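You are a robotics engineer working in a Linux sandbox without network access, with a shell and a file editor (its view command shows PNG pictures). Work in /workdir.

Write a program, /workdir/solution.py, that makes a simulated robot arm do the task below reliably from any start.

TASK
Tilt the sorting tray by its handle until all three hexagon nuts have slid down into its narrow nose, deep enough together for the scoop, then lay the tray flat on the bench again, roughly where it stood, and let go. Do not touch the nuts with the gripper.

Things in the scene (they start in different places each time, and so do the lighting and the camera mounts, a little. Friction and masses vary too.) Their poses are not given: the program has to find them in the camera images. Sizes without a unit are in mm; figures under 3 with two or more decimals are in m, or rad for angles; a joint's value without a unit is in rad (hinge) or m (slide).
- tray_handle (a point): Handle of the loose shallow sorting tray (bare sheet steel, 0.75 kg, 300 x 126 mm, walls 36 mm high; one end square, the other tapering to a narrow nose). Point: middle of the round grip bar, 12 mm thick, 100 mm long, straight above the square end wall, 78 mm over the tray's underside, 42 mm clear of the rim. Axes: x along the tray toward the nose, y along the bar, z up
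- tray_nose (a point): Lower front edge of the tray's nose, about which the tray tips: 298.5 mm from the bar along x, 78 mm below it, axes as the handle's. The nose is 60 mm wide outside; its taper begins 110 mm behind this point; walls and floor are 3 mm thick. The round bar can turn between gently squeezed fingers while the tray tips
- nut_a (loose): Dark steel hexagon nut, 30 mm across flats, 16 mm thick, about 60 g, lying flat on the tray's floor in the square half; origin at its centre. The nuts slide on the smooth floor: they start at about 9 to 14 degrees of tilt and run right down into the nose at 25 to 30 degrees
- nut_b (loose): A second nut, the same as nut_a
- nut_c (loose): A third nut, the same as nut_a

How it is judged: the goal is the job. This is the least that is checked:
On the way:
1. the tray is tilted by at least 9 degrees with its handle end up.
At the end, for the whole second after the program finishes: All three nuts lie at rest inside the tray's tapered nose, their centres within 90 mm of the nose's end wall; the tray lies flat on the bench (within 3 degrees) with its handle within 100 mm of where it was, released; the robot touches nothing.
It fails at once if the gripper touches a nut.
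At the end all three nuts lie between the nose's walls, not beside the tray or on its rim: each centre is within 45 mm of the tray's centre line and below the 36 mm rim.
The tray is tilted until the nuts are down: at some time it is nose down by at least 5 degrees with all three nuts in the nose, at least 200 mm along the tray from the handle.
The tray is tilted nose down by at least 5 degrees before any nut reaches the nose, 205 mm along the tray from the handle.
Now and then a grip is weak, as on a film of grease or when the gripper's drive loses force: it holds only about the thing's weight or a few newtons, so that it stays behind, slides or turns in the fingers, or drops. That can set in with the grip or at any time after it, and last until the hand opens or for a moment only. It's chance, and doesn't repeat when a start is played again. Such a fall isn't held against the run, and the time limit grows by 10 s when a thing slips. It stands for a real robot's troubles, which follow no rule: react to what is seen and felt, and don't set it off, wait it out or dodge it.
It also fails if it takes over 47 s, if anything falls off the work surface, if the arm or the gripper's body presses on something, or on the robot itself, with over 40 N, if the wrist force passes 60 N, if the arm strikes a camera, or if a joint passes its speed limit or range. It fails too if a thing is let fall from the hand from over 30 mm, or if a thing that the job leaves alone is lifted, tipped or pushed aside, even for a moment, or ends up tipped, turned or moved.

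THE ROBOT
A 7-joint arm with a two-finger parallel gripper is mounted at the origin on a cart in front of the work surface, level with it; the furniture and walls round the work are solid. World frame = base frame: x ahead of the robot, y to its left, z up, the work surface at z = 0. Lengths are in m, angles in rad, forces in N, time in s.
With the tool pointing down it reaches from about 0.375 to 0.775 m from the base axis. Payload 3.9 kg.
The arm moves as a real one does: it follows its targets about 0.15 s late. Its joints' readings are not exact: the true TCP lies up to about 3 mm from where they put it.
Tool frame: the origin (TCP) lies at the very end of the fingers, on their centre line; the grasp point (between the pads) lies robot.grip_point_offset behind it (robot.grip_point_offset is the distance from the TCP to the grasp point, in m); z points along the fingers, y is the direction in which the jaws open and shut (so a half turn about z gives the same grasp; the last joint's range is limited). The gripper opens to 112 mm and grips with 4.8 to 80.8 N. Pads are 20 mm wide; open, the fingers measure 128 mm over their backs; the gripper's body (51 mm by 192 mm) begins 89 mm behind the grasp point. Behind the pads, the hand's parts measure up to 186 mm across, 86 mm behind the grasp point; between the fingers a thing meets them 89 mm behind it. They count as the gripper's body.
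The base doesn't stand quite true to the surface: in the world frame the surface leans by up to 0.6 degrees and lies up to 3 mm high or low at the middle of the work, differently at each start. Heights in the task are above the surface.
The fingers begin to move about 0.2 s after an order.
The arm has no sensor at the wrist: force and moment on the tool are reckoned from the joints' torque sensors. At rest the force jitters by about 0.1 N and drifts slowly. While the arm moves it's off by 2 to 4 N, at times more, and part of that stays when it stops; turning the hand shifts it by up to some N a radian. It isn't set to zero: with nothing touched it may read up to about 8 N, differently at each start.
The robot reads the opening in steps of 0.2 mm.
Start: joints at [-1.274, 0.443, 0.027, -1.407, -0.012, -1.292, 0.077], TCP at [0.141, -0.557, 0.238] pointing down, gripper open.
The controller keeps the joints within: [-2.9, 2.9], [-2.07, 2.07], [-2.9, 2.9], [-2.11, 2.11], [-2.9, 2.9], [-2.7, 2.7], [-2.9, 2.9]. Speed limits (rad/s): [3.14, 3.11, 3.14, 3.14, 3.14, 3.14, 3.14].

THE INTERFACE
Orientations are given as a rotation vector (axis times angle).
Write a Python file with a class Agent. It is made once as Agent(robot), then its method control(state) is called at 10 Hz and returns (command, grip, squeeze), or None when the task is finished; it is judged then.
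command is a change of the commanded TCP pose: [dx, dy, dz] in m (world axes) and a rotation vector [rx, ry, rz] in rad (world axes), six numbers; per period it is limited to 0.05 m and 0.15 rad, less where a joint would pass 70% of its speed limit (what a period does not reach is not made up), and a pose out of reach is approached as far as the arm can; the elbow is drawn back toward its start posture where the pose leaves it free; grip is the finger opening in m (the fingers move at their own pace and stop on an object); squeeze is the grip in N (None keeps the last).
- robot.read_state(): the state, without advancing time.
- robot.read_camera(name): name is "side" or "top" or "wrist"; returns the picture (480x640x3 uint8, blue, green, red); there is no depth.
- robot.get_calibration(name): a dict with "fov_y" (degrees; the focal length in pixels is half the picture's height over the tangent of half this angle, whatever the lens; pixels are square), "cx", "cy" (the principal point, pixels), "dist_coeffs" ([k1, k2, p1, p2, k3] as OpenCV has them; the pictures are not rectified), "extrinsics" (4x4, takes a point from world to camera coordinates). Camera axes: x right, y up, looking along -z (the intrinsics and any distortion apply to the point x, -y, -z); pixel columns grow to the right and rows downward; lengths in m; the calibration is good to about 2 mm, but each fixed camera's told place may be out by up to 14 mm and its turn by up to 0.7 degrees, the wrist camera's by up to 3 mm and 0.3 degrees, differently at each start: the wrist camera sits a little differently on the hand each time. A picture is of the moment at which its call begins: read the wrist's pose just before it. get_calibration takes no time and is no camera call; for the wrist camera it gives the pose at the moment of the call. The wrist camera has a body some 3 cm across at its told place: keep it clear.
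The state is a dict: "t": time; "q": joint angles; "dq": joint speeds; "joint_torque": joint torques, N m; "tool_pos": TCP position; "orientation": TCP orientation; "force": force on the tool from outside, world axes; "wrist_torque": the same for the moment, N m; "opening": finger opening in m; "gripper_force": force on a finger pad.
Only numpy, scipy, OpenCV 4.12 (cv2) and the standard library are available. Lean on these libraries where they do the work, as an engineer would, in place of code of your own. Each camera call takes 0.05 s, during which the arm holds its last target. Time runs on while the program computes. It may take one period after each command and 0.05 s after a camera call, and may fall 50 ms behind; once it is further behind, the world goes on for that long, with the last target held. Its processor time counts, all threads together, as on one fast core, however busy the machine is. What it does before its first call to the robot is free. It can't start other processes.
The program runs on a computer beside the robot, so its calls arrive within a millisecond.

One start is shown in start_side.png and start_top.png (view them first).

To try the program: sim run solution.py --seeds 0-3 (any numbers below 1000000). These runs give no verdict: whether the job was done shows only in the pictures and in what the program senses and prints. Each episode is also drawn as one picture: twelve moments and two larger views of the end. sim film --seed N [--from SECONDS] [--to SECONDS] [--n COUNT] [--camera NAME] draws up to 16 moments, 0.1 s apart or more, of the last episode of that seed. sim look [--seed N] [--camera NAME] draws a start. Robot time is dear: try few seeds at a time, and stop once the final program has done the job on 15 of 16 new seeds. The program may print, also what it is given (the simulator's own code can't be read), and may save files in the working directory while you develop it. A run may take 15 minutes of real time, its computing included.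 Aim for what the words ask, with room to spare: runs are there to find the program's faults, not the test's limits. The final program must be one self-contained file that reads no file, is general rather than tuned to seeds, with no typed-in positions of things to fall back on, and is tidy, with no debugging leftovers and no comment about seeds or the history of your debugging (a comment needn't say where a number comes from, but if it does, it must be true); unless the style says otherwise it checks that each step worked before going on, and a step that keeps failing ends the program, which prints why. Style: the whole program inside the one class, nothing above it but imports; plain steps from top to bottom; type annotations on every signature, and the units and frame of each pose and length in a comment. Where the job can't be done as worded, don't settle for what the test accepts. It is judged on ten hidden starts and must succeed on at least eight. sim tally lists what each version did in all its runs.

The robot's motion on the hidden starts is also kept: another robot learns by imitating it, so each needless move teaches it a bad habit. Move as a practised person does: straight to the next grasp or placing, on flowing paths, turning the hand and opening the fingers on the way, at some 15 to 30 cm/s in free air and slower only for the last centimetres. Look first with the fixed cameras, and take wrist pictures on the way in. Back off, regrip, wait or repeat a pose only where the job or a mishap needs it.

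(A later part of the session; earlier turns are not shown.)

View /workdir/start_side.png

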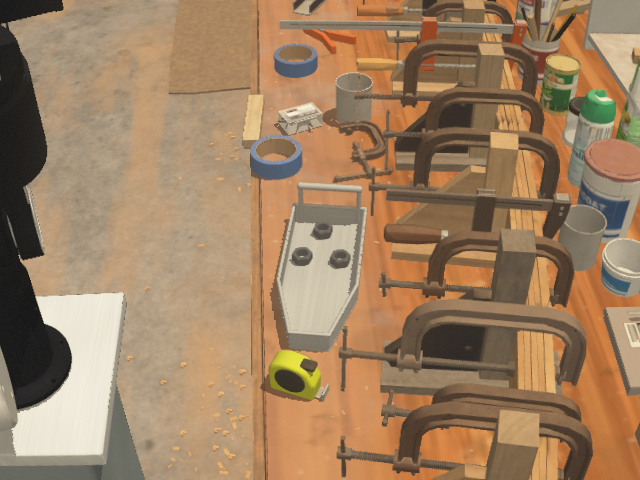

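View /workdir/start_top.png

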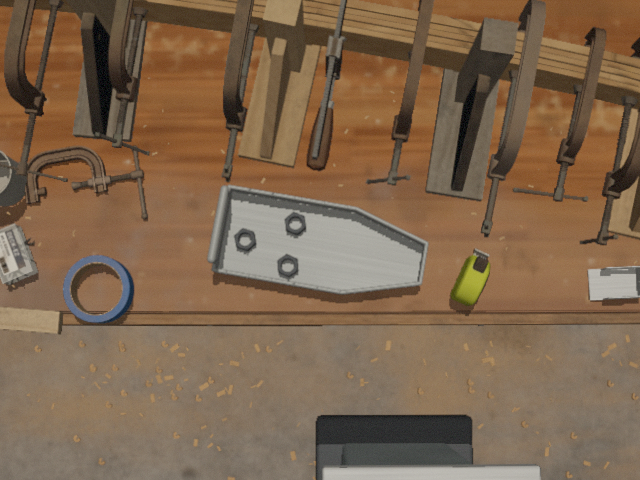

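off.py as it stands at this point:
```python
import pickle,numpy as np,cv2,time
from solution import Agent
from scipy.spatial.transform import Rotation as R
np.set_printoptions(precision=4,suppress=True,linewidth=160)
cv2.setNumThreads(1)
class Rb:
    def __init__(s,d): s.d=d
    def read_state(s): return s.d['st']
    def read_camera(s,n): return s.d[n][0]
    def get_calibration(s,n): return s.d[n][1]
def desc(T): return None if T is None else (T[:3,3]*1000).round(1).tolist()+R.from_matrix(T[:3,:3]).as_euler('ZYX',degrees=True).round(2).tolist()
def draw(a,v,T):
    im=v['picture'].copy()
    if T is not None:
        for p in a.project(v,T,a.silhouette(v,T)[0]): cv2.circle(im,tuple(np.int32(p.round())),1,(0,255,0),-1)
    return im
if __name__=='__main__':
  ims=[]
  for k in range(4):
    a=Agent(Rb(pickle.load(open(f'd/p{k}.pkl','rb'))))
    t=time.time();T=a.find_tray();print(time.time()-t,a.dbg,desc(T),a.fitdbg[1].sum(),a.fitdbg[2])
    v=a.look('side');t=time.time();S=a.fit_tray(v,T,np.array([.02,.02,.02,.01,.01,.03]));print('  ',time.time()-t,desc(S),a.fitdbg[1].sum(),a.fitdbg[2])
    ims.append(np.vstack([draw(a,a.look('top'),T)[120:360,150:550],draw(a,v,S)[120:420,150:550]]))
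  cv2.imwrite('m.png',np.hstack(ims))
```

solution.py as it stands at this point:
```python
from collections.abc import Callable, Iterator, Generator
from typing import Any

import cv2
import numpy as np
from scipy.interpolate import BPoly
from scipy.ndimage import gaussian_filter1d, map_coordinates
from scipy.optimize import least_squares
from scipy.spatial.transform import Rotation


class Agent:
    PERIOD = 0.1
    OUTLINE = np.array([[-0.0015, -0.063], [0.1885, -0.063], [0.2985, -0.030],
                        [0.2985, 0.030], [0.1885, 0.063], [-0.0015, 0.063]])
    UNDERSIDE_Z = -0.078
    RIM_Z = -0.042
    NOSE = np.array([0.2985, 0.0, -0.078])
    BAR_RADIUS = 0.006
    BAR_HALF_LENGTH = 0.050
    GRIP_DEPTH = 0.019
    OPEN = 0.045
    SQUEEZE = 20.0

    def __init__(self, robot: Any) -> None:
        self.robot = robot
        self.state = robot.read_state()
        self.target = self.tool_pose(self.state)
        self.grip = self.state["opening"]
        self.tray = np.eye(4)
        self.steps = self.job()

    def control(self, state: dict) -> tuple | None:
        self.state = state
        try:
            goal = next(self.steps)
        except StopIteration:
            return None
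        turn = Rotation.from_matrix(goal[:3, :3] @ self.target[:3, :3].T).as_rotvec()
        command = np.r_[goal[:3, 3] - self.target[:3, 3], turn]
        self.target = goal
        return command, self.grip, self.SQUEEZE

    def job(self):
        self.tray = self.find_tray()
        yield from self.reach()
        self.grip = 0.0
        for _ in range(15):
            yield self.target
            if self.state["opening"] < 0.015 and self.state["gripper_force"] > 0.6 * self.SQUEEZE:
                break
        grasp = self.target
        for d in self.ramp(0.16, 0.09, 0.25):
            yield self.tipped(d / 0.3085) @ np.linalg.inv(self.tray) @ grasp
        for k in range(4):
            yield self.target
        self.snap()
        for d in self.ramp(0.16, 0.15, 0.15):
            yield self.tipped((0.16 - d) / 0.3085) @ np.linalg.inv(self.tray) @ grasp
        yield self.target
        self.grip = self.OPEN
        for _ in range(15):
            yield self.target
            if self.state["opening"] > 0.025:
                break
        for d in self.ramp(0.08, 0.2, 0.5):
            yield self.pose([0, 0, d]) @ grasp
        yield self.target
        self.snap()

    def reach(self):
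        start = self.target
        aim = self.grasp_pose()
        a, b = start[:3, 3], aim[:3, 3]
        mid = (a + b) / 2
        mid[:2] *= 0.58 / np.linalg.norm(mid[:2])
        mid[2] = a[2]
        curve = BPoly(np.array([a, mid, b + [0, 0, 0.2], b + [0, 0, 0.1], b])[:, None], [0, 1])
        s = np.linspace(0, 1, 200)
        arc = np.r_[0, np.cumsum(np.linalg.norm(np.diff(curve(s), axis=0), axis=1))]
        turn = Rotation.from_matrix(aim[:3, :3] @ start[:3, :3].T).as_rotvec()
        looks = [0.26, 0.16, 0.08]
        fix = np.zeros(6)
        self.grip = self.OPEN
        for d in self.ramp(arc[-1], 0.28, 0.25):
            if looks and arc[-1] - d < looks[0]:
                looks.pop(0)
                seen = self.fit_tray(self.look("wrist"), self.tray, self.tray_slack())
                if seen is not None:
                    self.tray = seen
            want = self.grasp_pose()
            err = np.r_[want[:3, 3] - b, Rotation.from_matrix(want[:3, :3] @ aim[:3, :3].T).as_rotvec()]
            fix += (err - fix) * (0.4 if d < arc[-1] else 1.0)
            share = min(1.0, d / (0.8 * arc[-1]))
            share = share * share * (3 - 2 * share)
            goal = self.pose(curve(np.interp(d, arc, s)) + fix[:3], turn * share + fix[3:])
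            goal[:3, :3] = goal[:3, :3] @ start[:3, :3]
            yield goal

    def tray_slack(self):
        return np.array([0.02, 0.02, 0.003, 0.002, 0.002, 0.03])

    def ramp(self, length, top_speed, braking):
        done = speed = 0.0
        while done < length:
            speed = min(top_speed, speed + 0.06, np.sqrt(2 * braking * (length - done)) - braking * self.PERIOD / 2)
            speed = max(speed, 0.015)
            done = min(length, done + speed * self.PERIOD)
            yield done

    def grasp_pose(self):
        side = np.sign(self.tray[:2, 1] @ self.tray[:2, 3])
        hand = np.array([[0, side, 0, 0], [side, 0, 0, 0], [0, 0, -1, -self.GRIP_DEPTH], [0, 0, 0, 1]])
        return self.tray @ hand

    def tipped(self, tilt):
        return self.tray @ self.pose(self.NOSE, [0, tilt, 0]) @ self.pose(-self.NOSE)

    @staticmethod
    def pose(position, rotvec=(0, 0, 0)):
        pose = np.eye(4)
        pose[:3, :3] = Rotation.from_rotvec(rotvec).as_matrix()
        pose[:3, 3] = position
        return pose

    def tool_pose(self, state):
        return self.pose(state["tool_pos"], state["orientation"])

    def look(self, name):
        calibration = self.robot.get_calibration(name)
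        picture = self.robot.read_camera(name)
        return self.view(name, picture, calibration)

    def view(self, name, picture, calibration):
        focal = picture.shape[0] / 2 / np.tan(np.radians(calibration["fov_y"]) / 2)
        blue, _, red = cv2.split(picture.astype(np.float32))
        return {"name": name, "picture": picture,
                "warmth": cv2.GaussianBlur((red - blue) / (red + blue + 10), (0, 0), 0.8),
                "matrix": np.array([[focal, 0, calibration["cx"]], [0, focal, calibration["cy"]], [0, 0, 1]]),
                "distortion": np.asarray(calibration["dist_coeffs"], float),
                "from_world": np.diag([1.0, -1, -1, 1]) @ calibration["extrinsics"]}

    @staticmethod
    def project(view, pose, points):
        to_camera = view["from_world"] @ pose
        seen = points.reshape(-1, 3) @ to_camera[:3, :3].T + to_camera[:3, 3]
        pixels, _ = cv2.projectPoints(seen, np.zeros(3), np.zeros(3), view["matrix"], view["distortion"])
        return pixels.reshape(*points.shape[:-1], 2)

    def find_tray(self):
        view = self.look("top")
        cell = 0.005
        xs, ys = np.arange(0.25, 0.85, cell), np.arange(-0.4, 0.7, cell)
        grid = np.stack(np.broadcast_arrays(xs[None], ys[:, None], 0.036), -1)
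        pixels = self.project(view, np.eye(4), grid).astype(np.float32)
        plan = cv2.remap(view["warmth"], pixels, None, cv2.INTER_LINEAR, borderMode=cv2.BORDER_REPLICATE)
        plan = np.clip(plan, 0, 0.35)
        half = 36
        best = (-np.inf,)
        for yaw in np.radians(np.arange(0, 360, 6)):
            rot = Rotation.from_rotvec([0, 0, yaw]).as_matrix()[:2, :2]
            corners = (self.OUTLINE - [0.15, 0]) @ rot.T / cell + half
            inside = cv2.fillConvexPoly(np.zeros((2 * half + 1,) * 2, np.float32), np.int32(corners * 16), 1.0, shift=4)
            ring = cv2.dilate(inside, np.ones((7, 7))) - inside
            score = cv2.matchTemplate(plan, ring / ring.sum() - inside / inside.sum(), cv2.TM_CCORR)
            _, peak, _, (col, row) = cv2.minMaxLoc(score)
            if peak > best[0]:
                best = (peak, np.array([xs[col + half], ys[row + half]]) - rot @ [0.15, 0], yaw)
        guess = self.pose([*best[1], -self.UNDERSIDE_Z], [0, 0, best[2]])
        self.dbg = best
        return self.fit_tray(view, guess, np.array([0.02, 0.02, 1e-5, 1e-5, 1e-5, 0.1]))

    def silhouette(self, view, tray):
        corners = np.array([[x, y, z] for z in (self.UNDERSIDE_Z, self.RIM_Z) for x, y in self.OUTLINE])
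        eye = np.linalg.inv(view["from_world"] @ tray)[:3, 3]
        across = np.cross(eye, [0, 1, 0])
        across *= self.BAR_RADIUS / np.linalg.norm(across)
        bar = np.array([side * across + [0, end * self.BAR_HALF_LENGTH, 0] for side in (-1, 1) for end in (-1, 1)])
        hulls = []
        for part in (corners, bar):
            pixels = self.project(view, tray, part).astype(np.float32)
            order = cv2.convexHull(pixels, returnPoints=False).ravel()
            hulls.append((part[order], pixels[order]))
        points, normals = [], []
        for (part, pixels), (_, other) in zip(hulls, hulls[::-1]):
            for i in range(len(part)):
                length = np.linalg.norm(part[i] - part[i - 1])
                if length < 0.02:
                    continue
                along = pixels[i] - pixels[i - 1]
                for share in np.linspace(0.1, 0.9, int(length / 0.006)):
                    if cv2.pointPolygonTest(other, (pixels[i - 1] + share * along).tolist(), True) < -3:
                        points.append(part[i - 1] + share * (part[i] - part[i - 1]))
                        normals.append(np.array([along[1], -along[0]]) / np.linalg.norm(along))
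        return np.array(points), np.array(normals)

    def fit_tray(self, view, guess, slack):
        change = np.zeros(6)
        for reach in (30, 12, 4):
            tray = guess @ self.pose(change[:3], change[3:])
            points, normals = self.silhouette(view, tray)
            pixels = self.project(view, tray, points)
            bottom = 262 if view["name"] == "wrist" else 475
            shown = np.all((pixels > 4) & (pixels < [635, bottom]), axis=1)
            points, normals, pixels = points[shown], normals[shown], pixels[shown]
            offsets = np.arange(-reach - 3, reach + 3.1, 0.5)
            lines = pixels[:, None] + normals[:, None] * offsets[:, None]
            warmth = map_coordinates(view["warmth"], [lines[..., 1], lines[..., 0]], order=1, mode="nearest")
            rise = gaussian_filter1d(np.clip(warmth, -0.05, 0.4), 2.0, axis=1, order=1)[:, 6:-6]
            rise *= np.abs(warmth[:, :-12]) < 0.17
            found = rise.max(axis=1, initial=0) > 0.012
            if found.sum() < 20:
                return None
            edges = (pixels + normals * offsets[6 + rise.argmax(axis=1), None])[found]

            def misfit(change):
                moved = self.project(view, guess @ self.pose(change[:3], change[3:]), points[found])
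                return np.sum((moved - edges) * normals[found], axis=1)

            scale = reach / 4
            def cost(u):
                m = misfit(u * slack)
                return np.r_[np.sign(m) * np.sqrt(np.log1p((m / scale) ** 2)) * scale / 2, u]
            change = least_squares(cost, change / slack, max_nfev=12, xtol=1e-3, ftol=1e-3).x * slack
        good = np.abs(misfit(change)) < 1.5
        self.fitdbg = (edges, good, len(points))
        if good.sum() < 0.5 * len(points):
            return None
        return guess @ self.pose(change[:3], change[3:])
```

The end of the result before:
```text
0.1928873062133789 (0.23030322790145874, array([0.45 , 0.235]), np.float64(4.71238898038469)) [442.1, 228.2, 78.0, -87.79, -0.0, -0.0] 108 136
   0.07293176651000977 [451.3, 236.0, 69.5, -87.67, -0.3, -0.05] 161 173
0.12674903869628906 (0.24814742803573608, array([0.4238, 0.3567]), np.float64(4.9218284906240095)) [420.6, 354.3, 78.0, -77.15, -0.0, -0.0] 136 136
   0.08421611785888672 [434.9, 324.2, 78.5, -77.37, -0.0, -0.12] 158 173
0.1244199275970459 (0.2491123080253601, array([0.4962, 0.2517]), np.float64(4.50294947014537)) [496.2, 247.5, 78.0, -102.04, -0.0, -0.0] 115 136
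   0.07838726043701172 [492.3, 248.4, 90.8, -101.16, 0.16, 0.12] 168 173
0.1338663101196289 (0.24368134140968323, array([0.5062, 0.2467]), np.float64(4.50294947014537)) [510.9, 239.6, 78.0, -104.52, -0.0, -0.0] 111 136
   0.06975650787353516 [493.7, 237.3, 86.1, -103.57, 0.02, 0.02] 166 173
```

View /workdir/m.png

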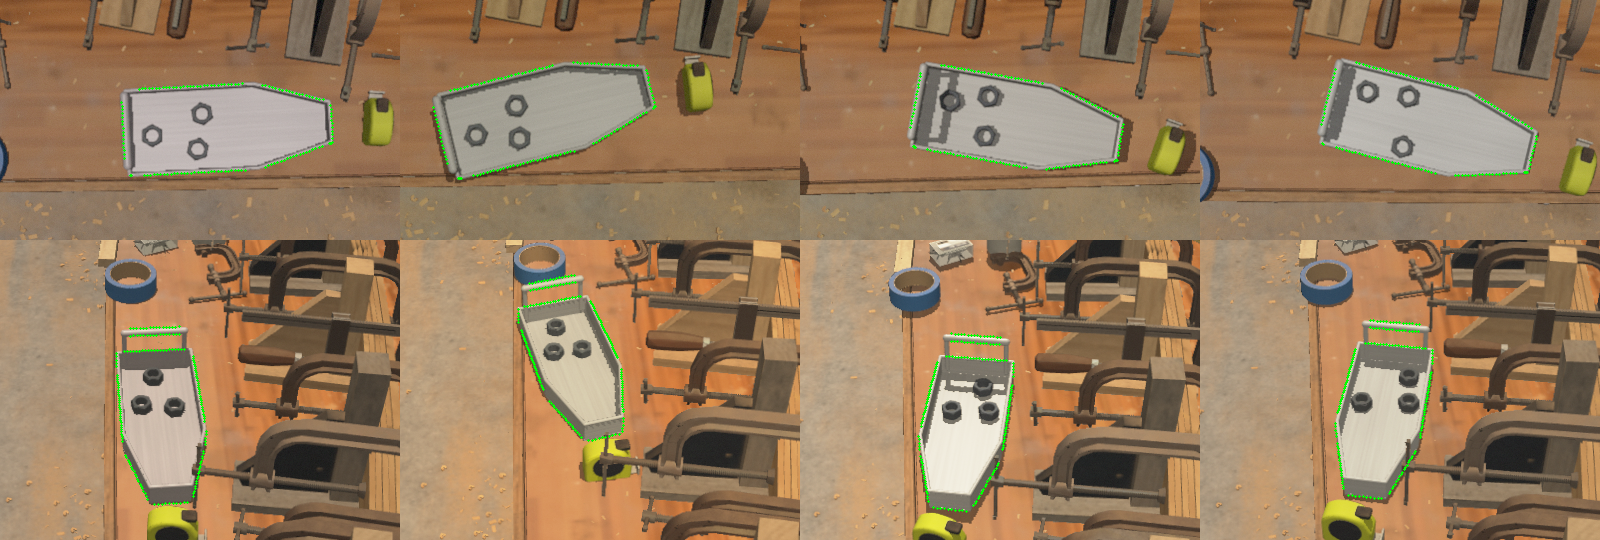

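```bash
cd /workdir; python3 - <<'E'
s=open('solution.py').read()
a=s.index("            def misfit(change):"); b=s.index("        self.fitdbg")
s=s[:a]+'''            nudged = change + np.vstack([np.zeros(6), 1e-4 * np.eye(6)])
            moved = np.array([self.project(view, guess @ self.pose(c[:3], c[3:]), points[found]) for c in nudged])
            misfits = np.sum((moved - edges) * normals[found], axis=2)
            slope = (misfits[1:] - misfits[0]).T / 1e-4
            misfit, base = misfits[0], misfits[0] - slope @ change
            for scale in np.geomspace(reach, reach / 5, 6):
                weighted = slope.T / (1 + (misfit / scale) ** 2) ** 2 / 2.0 ** 2
                change = np.linalg.solve(weighted @ slope + np.diag(slack ** -2.0), -weighted @ base)
                misfit = base + slope @ change
        good = np.abs(misfit) < 1.5
'''+s[b:]
open('solution.py','w').write(s)
E
python3 off.py
cat > tail.py <<'E'

import pickle, os, time
Base = Agent
class Agent(Base):
    def __init__(s, robot):
        s.log=[]; s.pics=[]
        s.k=len([f for f in os.listdir('d') if f.startswith('r')])
        open(f'd/r{s.k}.pkl','wb').close()
        super().__init__(robot)
    def save(s): pickle.dump(dict(log=s.log,pics=s.pics),open(f'd/r{s.k}.pkl','wb'))
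    def view(s,n,p,c):
        s.pics.append(dict(name=n,pic=p,cal=c,t=s.state['t'],st=s.state,tray=s.tray.copy(),target=s.target.copy()))
        return super().view(n,p,c)
    def snap(s):
        for n in ('side','top','wrist'): s.look(n)
    def fit_tray(s,v,g,sl):
        s.fitdbg=(0,np.zeros(1),0)
        T=super().fit_tray(v,g,sl)
        s.pics[-1].update(guess=g,fit=T)
        print(s.k,round(s.state['t'],2),v['name'],None if T is None else (T[:3,3]*1000).round(1).tolist()+Rotation.from_matrix(T[:3,:3]).as_euler('ZYX',degrees=True).round(2).tolist(),s.fitdbg[1].sum(),s.fitdbg[2])
        return T
    def control(s,st):
        out=super().control(st)
        s.log.append((st,s.target.copy(),s.grip))
        if out is None: s.save()
        return out
E
cat solution.py tail.py > dev.py; sim run dev.py --seeds 1-2
```

```text
0.11504960060119629 (0.23030322790145874, array([0.45 , 0.235]), np.float64(4.71238898038469)) [442.2, 227.7, 78.0, -87.95, -0.0, -0.0] 89 136
   0.03920483589172363 [451.6, 237.2, 68.7, -87.76, -0.27, -0.08] 162 173
0.09194827079772949 (0.24814742803573608, array([0.4238, 0.3567]), np.float64(4.9218284906240095)) [420.2, 354.2, 78.0, -77.08, -0.0, -0.0] 136 136
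   0.037116050720214844 [434.6, 323.3, 79.4, -77.28, 0.0, -0.04] 157 173
0.08584356307983398 (0.2491123080253601, array([0.4962, 0.2517]), np.float64(4.50294947014537)) [496.0, 246.9, 78.0, -102.12, -0.0, -0.0] 108 136
   0.037628889083862305 [492.4, 249.8, 89.0, -101.16, 0.02, 0.11] 167 173
0.09013795852661133 (0.24368134140968323, array([0.5062, 0.2467]), np.float64(4.50294947014537)) [510.2, 238.9, 78.0, -104.37, -0.0, -0.0] 104 136
   0.03768038749694824 [493.5, 237.1, 86.1, -103.53, -0.08, 0.07] 166 173
seed 1: ran (12.5 s)
  peaks (forces smoothed over 0.04 s; joint_speed as a share of its limit): {'wrist_N': 6.04, 'joint_speed': 0.22}
  printed:
    0 0.0 top [420.2, 354.2, 78.0, -77.08, -0.0, -0.0] 136 136
    0 3.15 wrist [427.3, 336.7, 85.8, -76.83, -0.02, -0.0] 129 163
    0 3.5 wrist [428.3, 337.8, 85.8, -76.92, -0.02, -0.01] 100 131
    0 3.85 wrist [428.4, 339.7, 83.7, -76.76, -0.01, -0.01] 73 77
seed 2: ran (12.2 s)
  peaks (forces smoothed over 0.04 s; joint_speed as a share of its limit): {'wrist_N': 5.78, 'joint_speed': 0.26}
  printed:
    1 0.0 top [496.0, 246.9, 78.0, -102.12, -0.0, -0.0] 108 136
    1 2.85 wrist [479.9, 246.2, 81.5, -101.45, -0.01, 0.0] 77 86
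    1 3.2 wrist [480.3, 247.0, 82.1, -101.21, -0.01, -0.0] 86 97
    1 3.65 wrist [481.6, 247.2, 81.5, -101.36, -0.01, -0.0] 79 80
seed 1 drawn, picture: /workdir/pics/film_6_1.png
seed 2 drawn, picture: /workdir/pics/film_6_2.png
2 run
```

View /workdir/pics/film_6_1.png

```bash
cd /workdir; cat > show.py <<'E'
import sys
from off import *
def log(k):
    d=pickle.load(open(f'd/r{k}.pkl','rb'))
    for st,T,g in d['log']:
        print(f"{st['t']:.2f}",(st['tool_pos']*1000).round(1),((T[:3,3]-st['tool_pos'])*1000).round(1),st['force'].round(1),round(st['opening']*1000,1),round(st['gripper_force'],1),g)
def pics(k,out='m.png'):
    d=pickle.load(open(f'd/r{k}.pkl','rb'))
    a=Agent(Rb({'st':d['log'][0][0]}))
    ims=[draw(a,a.view(p['name'],p['pic'],p['cal']),p.get('fit')) for p in d['pics'][1:]]
    while len(ims)%3: ims.append(ims[0]*0)
    cv2.imwrite(out,np.vstack([np.hstack(ims[i:i+3]) for i in range(0,len(ims),3)]))
if __name__=='__main__':
    log(sys.argv[1]);pics(sys.argv[1])
E
python3 show.py 0; python3 -c "
from show import *
pics(1,'m2.png')"
```

View /workdir/m.png

View /workdir/m2.png

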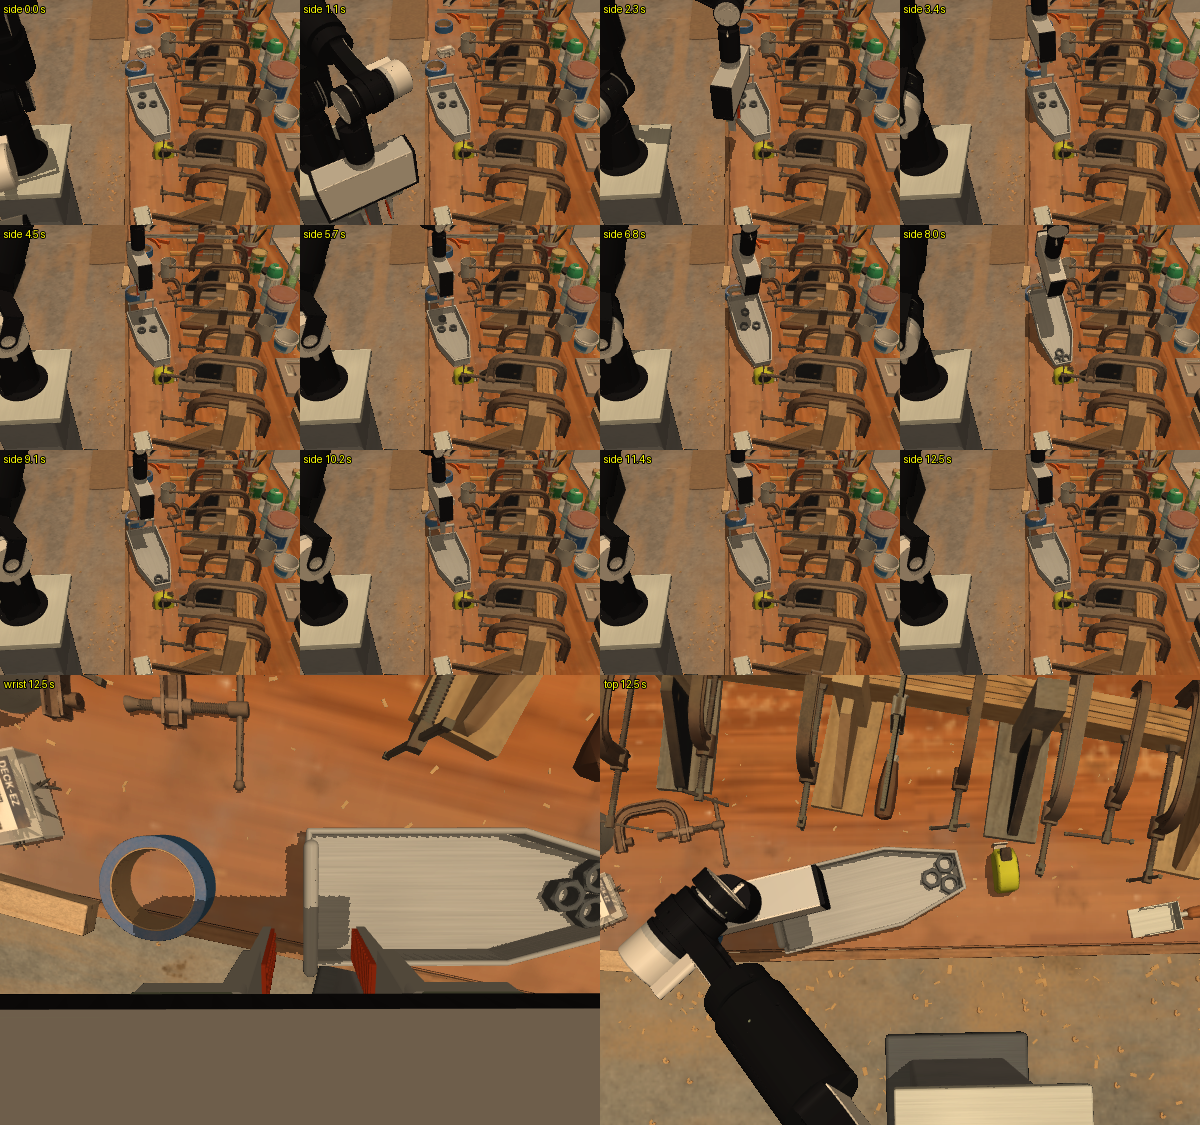

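```text
0.00 [ 141.  -557.1  237.8] [4.5 4.  0. ] [-0.1 -3.1 -0.9] 112.1 0.0 0.045
0.15 [ 141.  -557.1  237.8] [13.3 12.1  0. ] [-0.1 -3.1 -1. ] 112.1 0.0 0.045
0.25 [ 142.9 -554.6  237.8] [24.4 22.1  0.1] [-1.4 -3.3 -1.4] 112.1 0.0 0.045
0.35 [ 150.1 -547.9  237.7] [34.2 32.4  0.3] [ 0.6 -2.5 -1.2] 104.4 0.0 0.045
0.45 [ 161.6 -537.1  238. ] [41.7 42.  -0. ] [-0.2 -2.4 -0.3] 92.4 0.0 0.045
0.55 [ 176.6 -522.1  238.5] [45.1 48.2 -0.4] [-0.3 -3.8 -1.3] 80.0 0.0 0.045
0.65 [ 194.9 -503.5  238.8] [44.4 51.4 -0.5] [ 0.5 -1.8 -0.9] 67.6 0.0 0.045
0.75 [ 213.8 -482.9  239. ] [42.2 53.2 -0.6] [-0.4 -2.1 -2. ] 54.9 0.0 0.045
0.85 [ 231.7 -461.5  239.2] [40.3 54.8 -0.7] [ 0.6 -3.3 -0. ] 46.4 0.0 0.045
0.95 [ 248.9 -439.4  239.4] [38.4 56.2 -0.7] [-0.2 -1.1 -0.9] 45.1 0.0 0.045
1.05 [ 265.2 -416.6  239.6] [36.5 57.5 -0.8] [ 0.8 -3.4 -1. ] 45.1 0.0 0.045
1.15 [ 280.8 -393.4  239.7] [34.5 58.7 -0.8] [ 0.7 -2.  -1.9] 44.9 0.0 0.045
1.25 [ 295.5 -369.6  239.8] [32.6 59.8 -0.9] [ 1.1 -2.2 -0.6] 44.9 0.0 0.045
1.35 [ 309.5 -345.3  239.9] [30.7 60.8 -1. ] [ 0.6 -2.6 -1.1] 44.9 0.0 0.045
1.45 [ 322.6 -320.7  240. ] [28.8 61.7 -1.1] [ 1.2 -1.9 -1.3] 44.9 0.0 0.045
1.55 [ 335.  -295.6  240. ] [26.9 62.6 -1.3] [ 1.7 -0.9 -1.1] 44.9 0.0 0.045
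1.65 [ 346.5 -270.2  240. ] [25.1 63.5 -1.5] [ 0.9 -1.8 -0.9] 44.9 0.0 0.045
1.75 [ 357.2 -244.5  239.9] [23.3 64.4 -1.8] [ 0.7 -1.9 -1.4] 44.9 0.0 0.045
1.85 [ 367.2 -218.6  239.7] [21.5 65.2 -2.1] [ 1.3 -1.  -1.3] 44.9 0.0 0.045
1.95 [ 376.4 -192.5  239.4] [19.8 66.1 -2.4] [ 1.6 -0.7 -0.8] 44.9 0.0 0.045
2.05 [ 384.9 -166.1  239.1] [18.1 66.8 -2.8] [ 1.8 -1.2 -1.7] 44.9 0.0 0.045
2.15 [ 392.7 -139.4  238.5] [16.3 67.4 -3.2] [ 1.   0.  -1.6] 44.9 0.0 0.045
2.25 [ 399.8 -112.3  237.8] [14.6 67.9 -3.7] [ 2.3  1.3 -0.9] 44.9 0.0 0.045
2.35 [406.2 -84.9 236.9] [12.9 68.  -4.2] [ 2.5  0.3 -1.7] 44.9 0.0 0.045
2.45 [411.9 -57.1 236. ] [11.2 67.8 -4.9] [ 1.8  0.2 -1.7] 44.9 0.0 0.045
2.55 [417.  -29.6 235.8] [ 9.6 68.1 -6.8] [ 2.   0.4 -0.7] 44.9 0.0 0.045
2.65 [420.6  -2.2 235.5] [ 8.7 68.5 -8.8] [ 1.5  0.1 -0.2] 44.9 0.0 0.045
2.75 [422.4  25.  232.8] [ 9.1 69.  -9. ] [ 1.6  0.4 -1.9] 44.9 0.0 0.045
2.85 [424.9  52.3 230.2] [ 8.1 69.5 -9.8] [ 1.1  0.1 -0.5] 44.9 0.0 0.045
2.95 [427.5  79.8 227.7] [  6.4  69.7 -11.2] [ 0.   0.5 -0.1] 44.9 0.0 0.045
3.05 [429.4 107.2 224.7] [  4.8  69.8 -12.9] [ 1.8  0.9 -0.8] 44.9 0.0 0.045
3.15 [430.7 134.7 221.1] [  6.1  62.7 -11.9] [ 1.5  1.7 -1.2] 44.9 0.0 0.045
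3.30 [431.1 168.9 215.7] [  6.4  51.4 -11.5] [-0.1  0.6 -1. ] 44.9 0.0 0.045
3.40 [432.9 187.  213.2] [  4.2  57.4 -16.5] [ 0.4  0.  -0. ] 44.9 0.0 0.045
3.50 [434.5 208.1 209.2] [  1.7  61.  -22.5] [ 2.3  1.3 -2.6] 44.9 0.0 0.045
3.65 [434.2 237.9 200.9] [  0.3  53.3 -26.6] [ 0.3  0.2 -0.8] 44.9 0.0 0.045
3.75 [433.6 258.7 193.7] [ -1.1  50.5 -34. ] [ 1.4  1.5 -1.5] 44.9 0.0 0.045
3.85 [431.8 281.5 183.1] [ -1.   41.6 -40.4] [ 1.2  1.4 -0.4] 44.9 0.0 0.045
4.00 [428.7 305.6 165.6] [  0.9  26.1 -40. ] [ 0.2  1.5 -1.4] 44.9 0.0 0.045
4.10 [427.9 317.7 152.9] [  1.   18.6 -43.1] [ 1.   1.9 -2. ] 44.9 0.0 0.045
4.20 [427.7 328.7 138.2] [  0.8   9.8 -42.1] [ 0.5  0.3 -1.1] 44.9 0.0 0.045
4.30 [428.3 336.6 123.5] [  0.1   2.7 -38.8] [ 0.5  2.2 -0.4] 44.9 0.0 0.045
4.40 [427.8 340.2 109. ] [  0.6  -0.6 -33.1] [ 0.3  1.4 -1.3] 44.9 0.0 0.045
4.50 [428.1 340.8  95.4] [  0.4  -1.2 -25.7] [ 1.6  0.2 -0.9] 44.9 0.0 0.045
4.60 [428.2 340.2  83.7] [  0.2  -0.5 -17.7] [ 0.4  1.1 -0.5] 44.9 0.0 0.045
4.70 [428.7 339.5  75.1] [ -0.2   0.2 -10.4] [ 0.3  1.4 -1.2] 44.9 0.0 0.045
4.80 [429.5 338.8  69.7] [-1.   0.9 -5. ] [ 1.7  2.  -0.4] 44.9 0.0 0.0
4.90 [428.7 338.6  66.7] [-0.2  1.1 -2. ] [1.1 1.3 0.3] 44.9 0.0 0.0
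5.00 [427.6 338.   65.2] [ 0.9  1.7 -0.4] [ 0.9  0.4 -0.3] 44.9 0.0 0.0
5.10 [426.5 337.3  64.3] [1.9 2.4 0.4] [ 1.   1.1 -0.3] 37.3 0.0 0.0
5.20 [427.1 337.9  64.6] [1.3 1.8 0.1] [1.2 1.6 0.3] 25.3 0.0 0.0
5.30 [427.8 338.6  65. ] [ 0.7  1.  -0.3] [-0.7  3.5 -0. ] 12.9 3.5 0.0
5.40 [427.8 338.8  65. ] [ 0.9 -0.3  5.5] [0.  1.4 0.1] 11.3 20.0 0.0
5.50 [427.5 338.8  65. ] [ 1.7 -2.2 14.1] [ 1.   2.8 -4.6] 11.3 20.0 0.0
5.60 [425.5 339.4  65.7] [ 4.2 -5.1 22. ] [-0.6  1.6 -7. ] 11.3 20.0 0.0
5.70 [426.7 339.   72.5] [ 3.5 -7.1 23.8] [-0.3  1.3 -5.9] 11.3 20.0 0.0
5.80 [430.  336.8  81.8] [ 0.9 -7.6 22.9] [ 0.9  0.7 -6.1] 11.3 20.0 0.0
5.90 [431.7 334.5  90.4] [-0.1 -8.2 22.6] [-0.4  1.4 -6.5] 11.3 20.0 0.0
6.00 [432.9 332.1  98.9] [-0.6 -8.9 22.4] [-1.1  0.3 -6.1] 11.3 20.0 0.0
6.10 [433.7 329.1 107.3] [-0.5 -9.4 22.2] [ 0.5  1.2 -7.2] 11.3 20.0 0.0
6.20 [434.5 325.9 115.6] [-0.5 -9.8 21.9] [-1.2  1.3 -6.5] 11.3 20.1 0.0
6.30 [435.4 322.5 123.9] [ -0.5 -10.3  21.6] [-0.7  1.5 -6.8] 11.3 20.1 0.0
6.40 [436.  318.9 131.8] [ -0.1 -10.7  21.5] [-0.9  1.5 -5.3] 11.3 20.0 0.0
6.50 [436.3 314.9 139.4] [  0.6 -11.   21.6] [ 1.6  1.  -5.7] 11.3 20.0 0.0
6.60 [436.2 310.4 146.6] [  1.7 -11.1  21.9] [ 1.6  1.8 -5.7] 11.3 20.0 0.0
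6.70 [435.9 306.1 153.6] [  3.2 -11.5  22.4] [-0.1  0.8 -5.4] 11.3 20.0 0.0
6.80 [436.5 302.1 161. ] [  3.7 -12.5  22.3] [ 2.3  0.2 -6.4] 11.3 20.0 0.0
6.90 [437.1 298.8 168.6] [  4.3 -14.2  21.8] [ 1.4  0.7 -6.9] 11.3 20.0 0.0
7.00 [438.3 294.2 176. ] [  4.3 -14.7  20.9] [ 2.6  0.2 -5. ] 11.3 20.0 0.0
7.10 [439.7 289.1 183.3] [  3.7 -13.3  18.3] [ 0.1 -0.5 -5.1] 11.3 20.0 0.0
7.20 [441.3 283.7 189.7] [  2.7 -10.   14.5] [ 1.8 -1.3 -5.5] 11.3 20.0 0.0
7.30 [442.5 279.5 195.1] [ 1.7 -6.5  9.8] [ 0.6 -0.7 -6. ] 11.3 20.0 0.0
7.40 [443.2 276.1 199.6] [ 0.9 -3.1  5.3] [ 1.3 -1.3 -5.5] 11.3 20.0 0.0
7.50 [443.9 274.1 202.7] [ 0.2 -1.1  2.2] [ 0.1 -0.2 -5.8] 11.3 20.0 0.0
7.60 [444.1 273.3 204.3] [ 0.  -0.3  0.7] [ 0.4  0.  -5.9] 11.3 20.0 0.0
7.70 [444.6 272.4 205.1] [-0.5  0.6 -0.2] [ 0.9  1.1 -4.5] 11.3 20.0 0.0
7.80 [445.4 271.5 205.7] [-2.1  5.3 -5.3] [ 1.3  1.2 -3.3] 11.3 20.0 0.0
8.05 [444.5 272.1 205.7] [ -3.   11.9 -14.5] [ 1.8 -2.1 -5.4] 11.3 20.0 0.0
8.15 [444.  275.6 203.9] [ -4.4  16.8 -24.6] [ 1.5 -0.4 -4.7] 11.3 20.0 0.0
8.25 [444.9 281.6 199.4] [ -7.2  18.7 -32.5] [ 0.1 -0.  -5. ] 11.3 20.0 0.0
8.35 [443.  289.6 190.6] [ -7.   18.  -36.4] [-0.1 -1.3 -5.6] 11.3 20.0 0.0
8.45 [440.7 298.1 179.1] [ -6.3  16.4 -38.1] [ 0.8  1.  -5.7] 11.3 20.0 0.0
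8.55 [438.7 306.2 166.9] [ -5.8  14.2 -39.2] [ 0.2  1.5 -3.5] 11.3 20.0 0.0
8.65 [437.  313.6 154.1] [ -5.2  11.8 -38.7] [ 0.5  1.  -4.4] 11.3 20.0 0.0
8.75 [435.  320.  140.8] [ -4.1   9.3 -36.4] [ 0.8  2.8 -4.3] 11.3 20.0 0.0
8.85 [432.3 324.8 127.3] [ -2.2   7.6 -32.7] [ 0.8  2.5 -3.4] 11.3 20.0 0.0
8.95 [429.8 328.4 114.7] [ -0.2   6.4 -28.5] [ 0.2  2.2 -5.8] 11.3 20.0 0.0
9.05 [429.  332.1 104.3] [  0.2   4.5 -25.3] [ 1.9  2.4 -4.4] 11.3 20.0 0.0
9.15 [428.4 335.   95.3] [  0.5   2.8 -22. ] [ 1.3  1.  -3.5] 11.3 20.0 0.0
9.25 [427.8 337.3  87.6] [  0.8   1.5 -18.5] [ 0.7  2.8 -4.5] 11.3 20.0 0.0
9.35 [428.1 338.6  80.6] [  0.4   0.8 -14.4] [ 0.5  3.3 -4. ] 11.3 20.0 0.0
9.45 [428.1 339.   74.3] [ 0.3  0.6 -9.5] [ 1.2  1.7 -4.7] 11.3 20.0 0.0
9.55 [428.1 339.3  69.6] [ 0.4  0.4 -4.9] [ 1.   2.9 -4.3] 11.3 20.0 0.0
9.65 [428.1 339.4  66.9] [ 0.3  0.3 -2.2] [ 1.   2.8 -3.6] 11.3 20.0 0.0
9.75 [428.2 339.4  65.9] [ 0.2  0.3 -1.2] [ 0.8  3.1 -3.2] 11.3 20.0 0.045
9.85 [428.5 339.3  65.7] [-0.1  0.4 -1. ] [ 0.2  2.7 -3.4] 11.3 20.0 0.045
9.95 [428.7 339.1  65.7] [-0.3  0.6 -1. ] [-0.   2.6 -3.8] 11.3 20.0 0.045
10.05 [429.3 338.9  65.9] [-0.9  0.8 -1.2] [0.6 1.3 0. ] 19.2 0.0 0.045
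10.15 [429.6 338.7  66. ] [-1.2  1.   4.7] [0.7 1.3 0.1] 31.0 0.0 0.045
10.25 [429.9 338.8  66.2] [-1.4  0.8 16.5] [ 0.5  0.9 -0.7] 42.3 0.0 0.045
10.35 [429.5 338.9  67.6] [-1.   0.8 33.1] [ 0.9  0.7 -1.3] 44.7 0.0 0.045
10.45 [428.  338.2  75.6] [ 0.4  1.5 43.6] [ 1.5  1.7 -1.1] 44.9 0.0 0.045
10.55 [428.5 338.7  91.7] [-0.1  0.9 41. ] [ 0.5  1.4 -2.2] 44.9 0.0 0.045
10.65 [429.2 339.2 109.3] [-0.7  0.5 31.9] [ 0.9  1.5 -1.1] 44.9 0.0 0.045
10.75 [429.4 339.5 124.3] [-1.   0.2 20.3] [ 1.3  0.5 -0.9] 44.9 0.0 0.045
10.85 [429.2 339.5 135.1] [-0.8  0.2  9.6] [ 1.7  2.1 -0.5] 44.9 0.0 0.045
10.95 [429.  339.5 141.4] [-0.5  0.2  3.3] [ 1.1  1.4 -1.5] 44.9 0.0 0.045
11.05 [428.7 339.3 143.8] [-0.3  0.3  0.9] [ 1.8  2.  -1.5] 44.9 0.0 0.045
```

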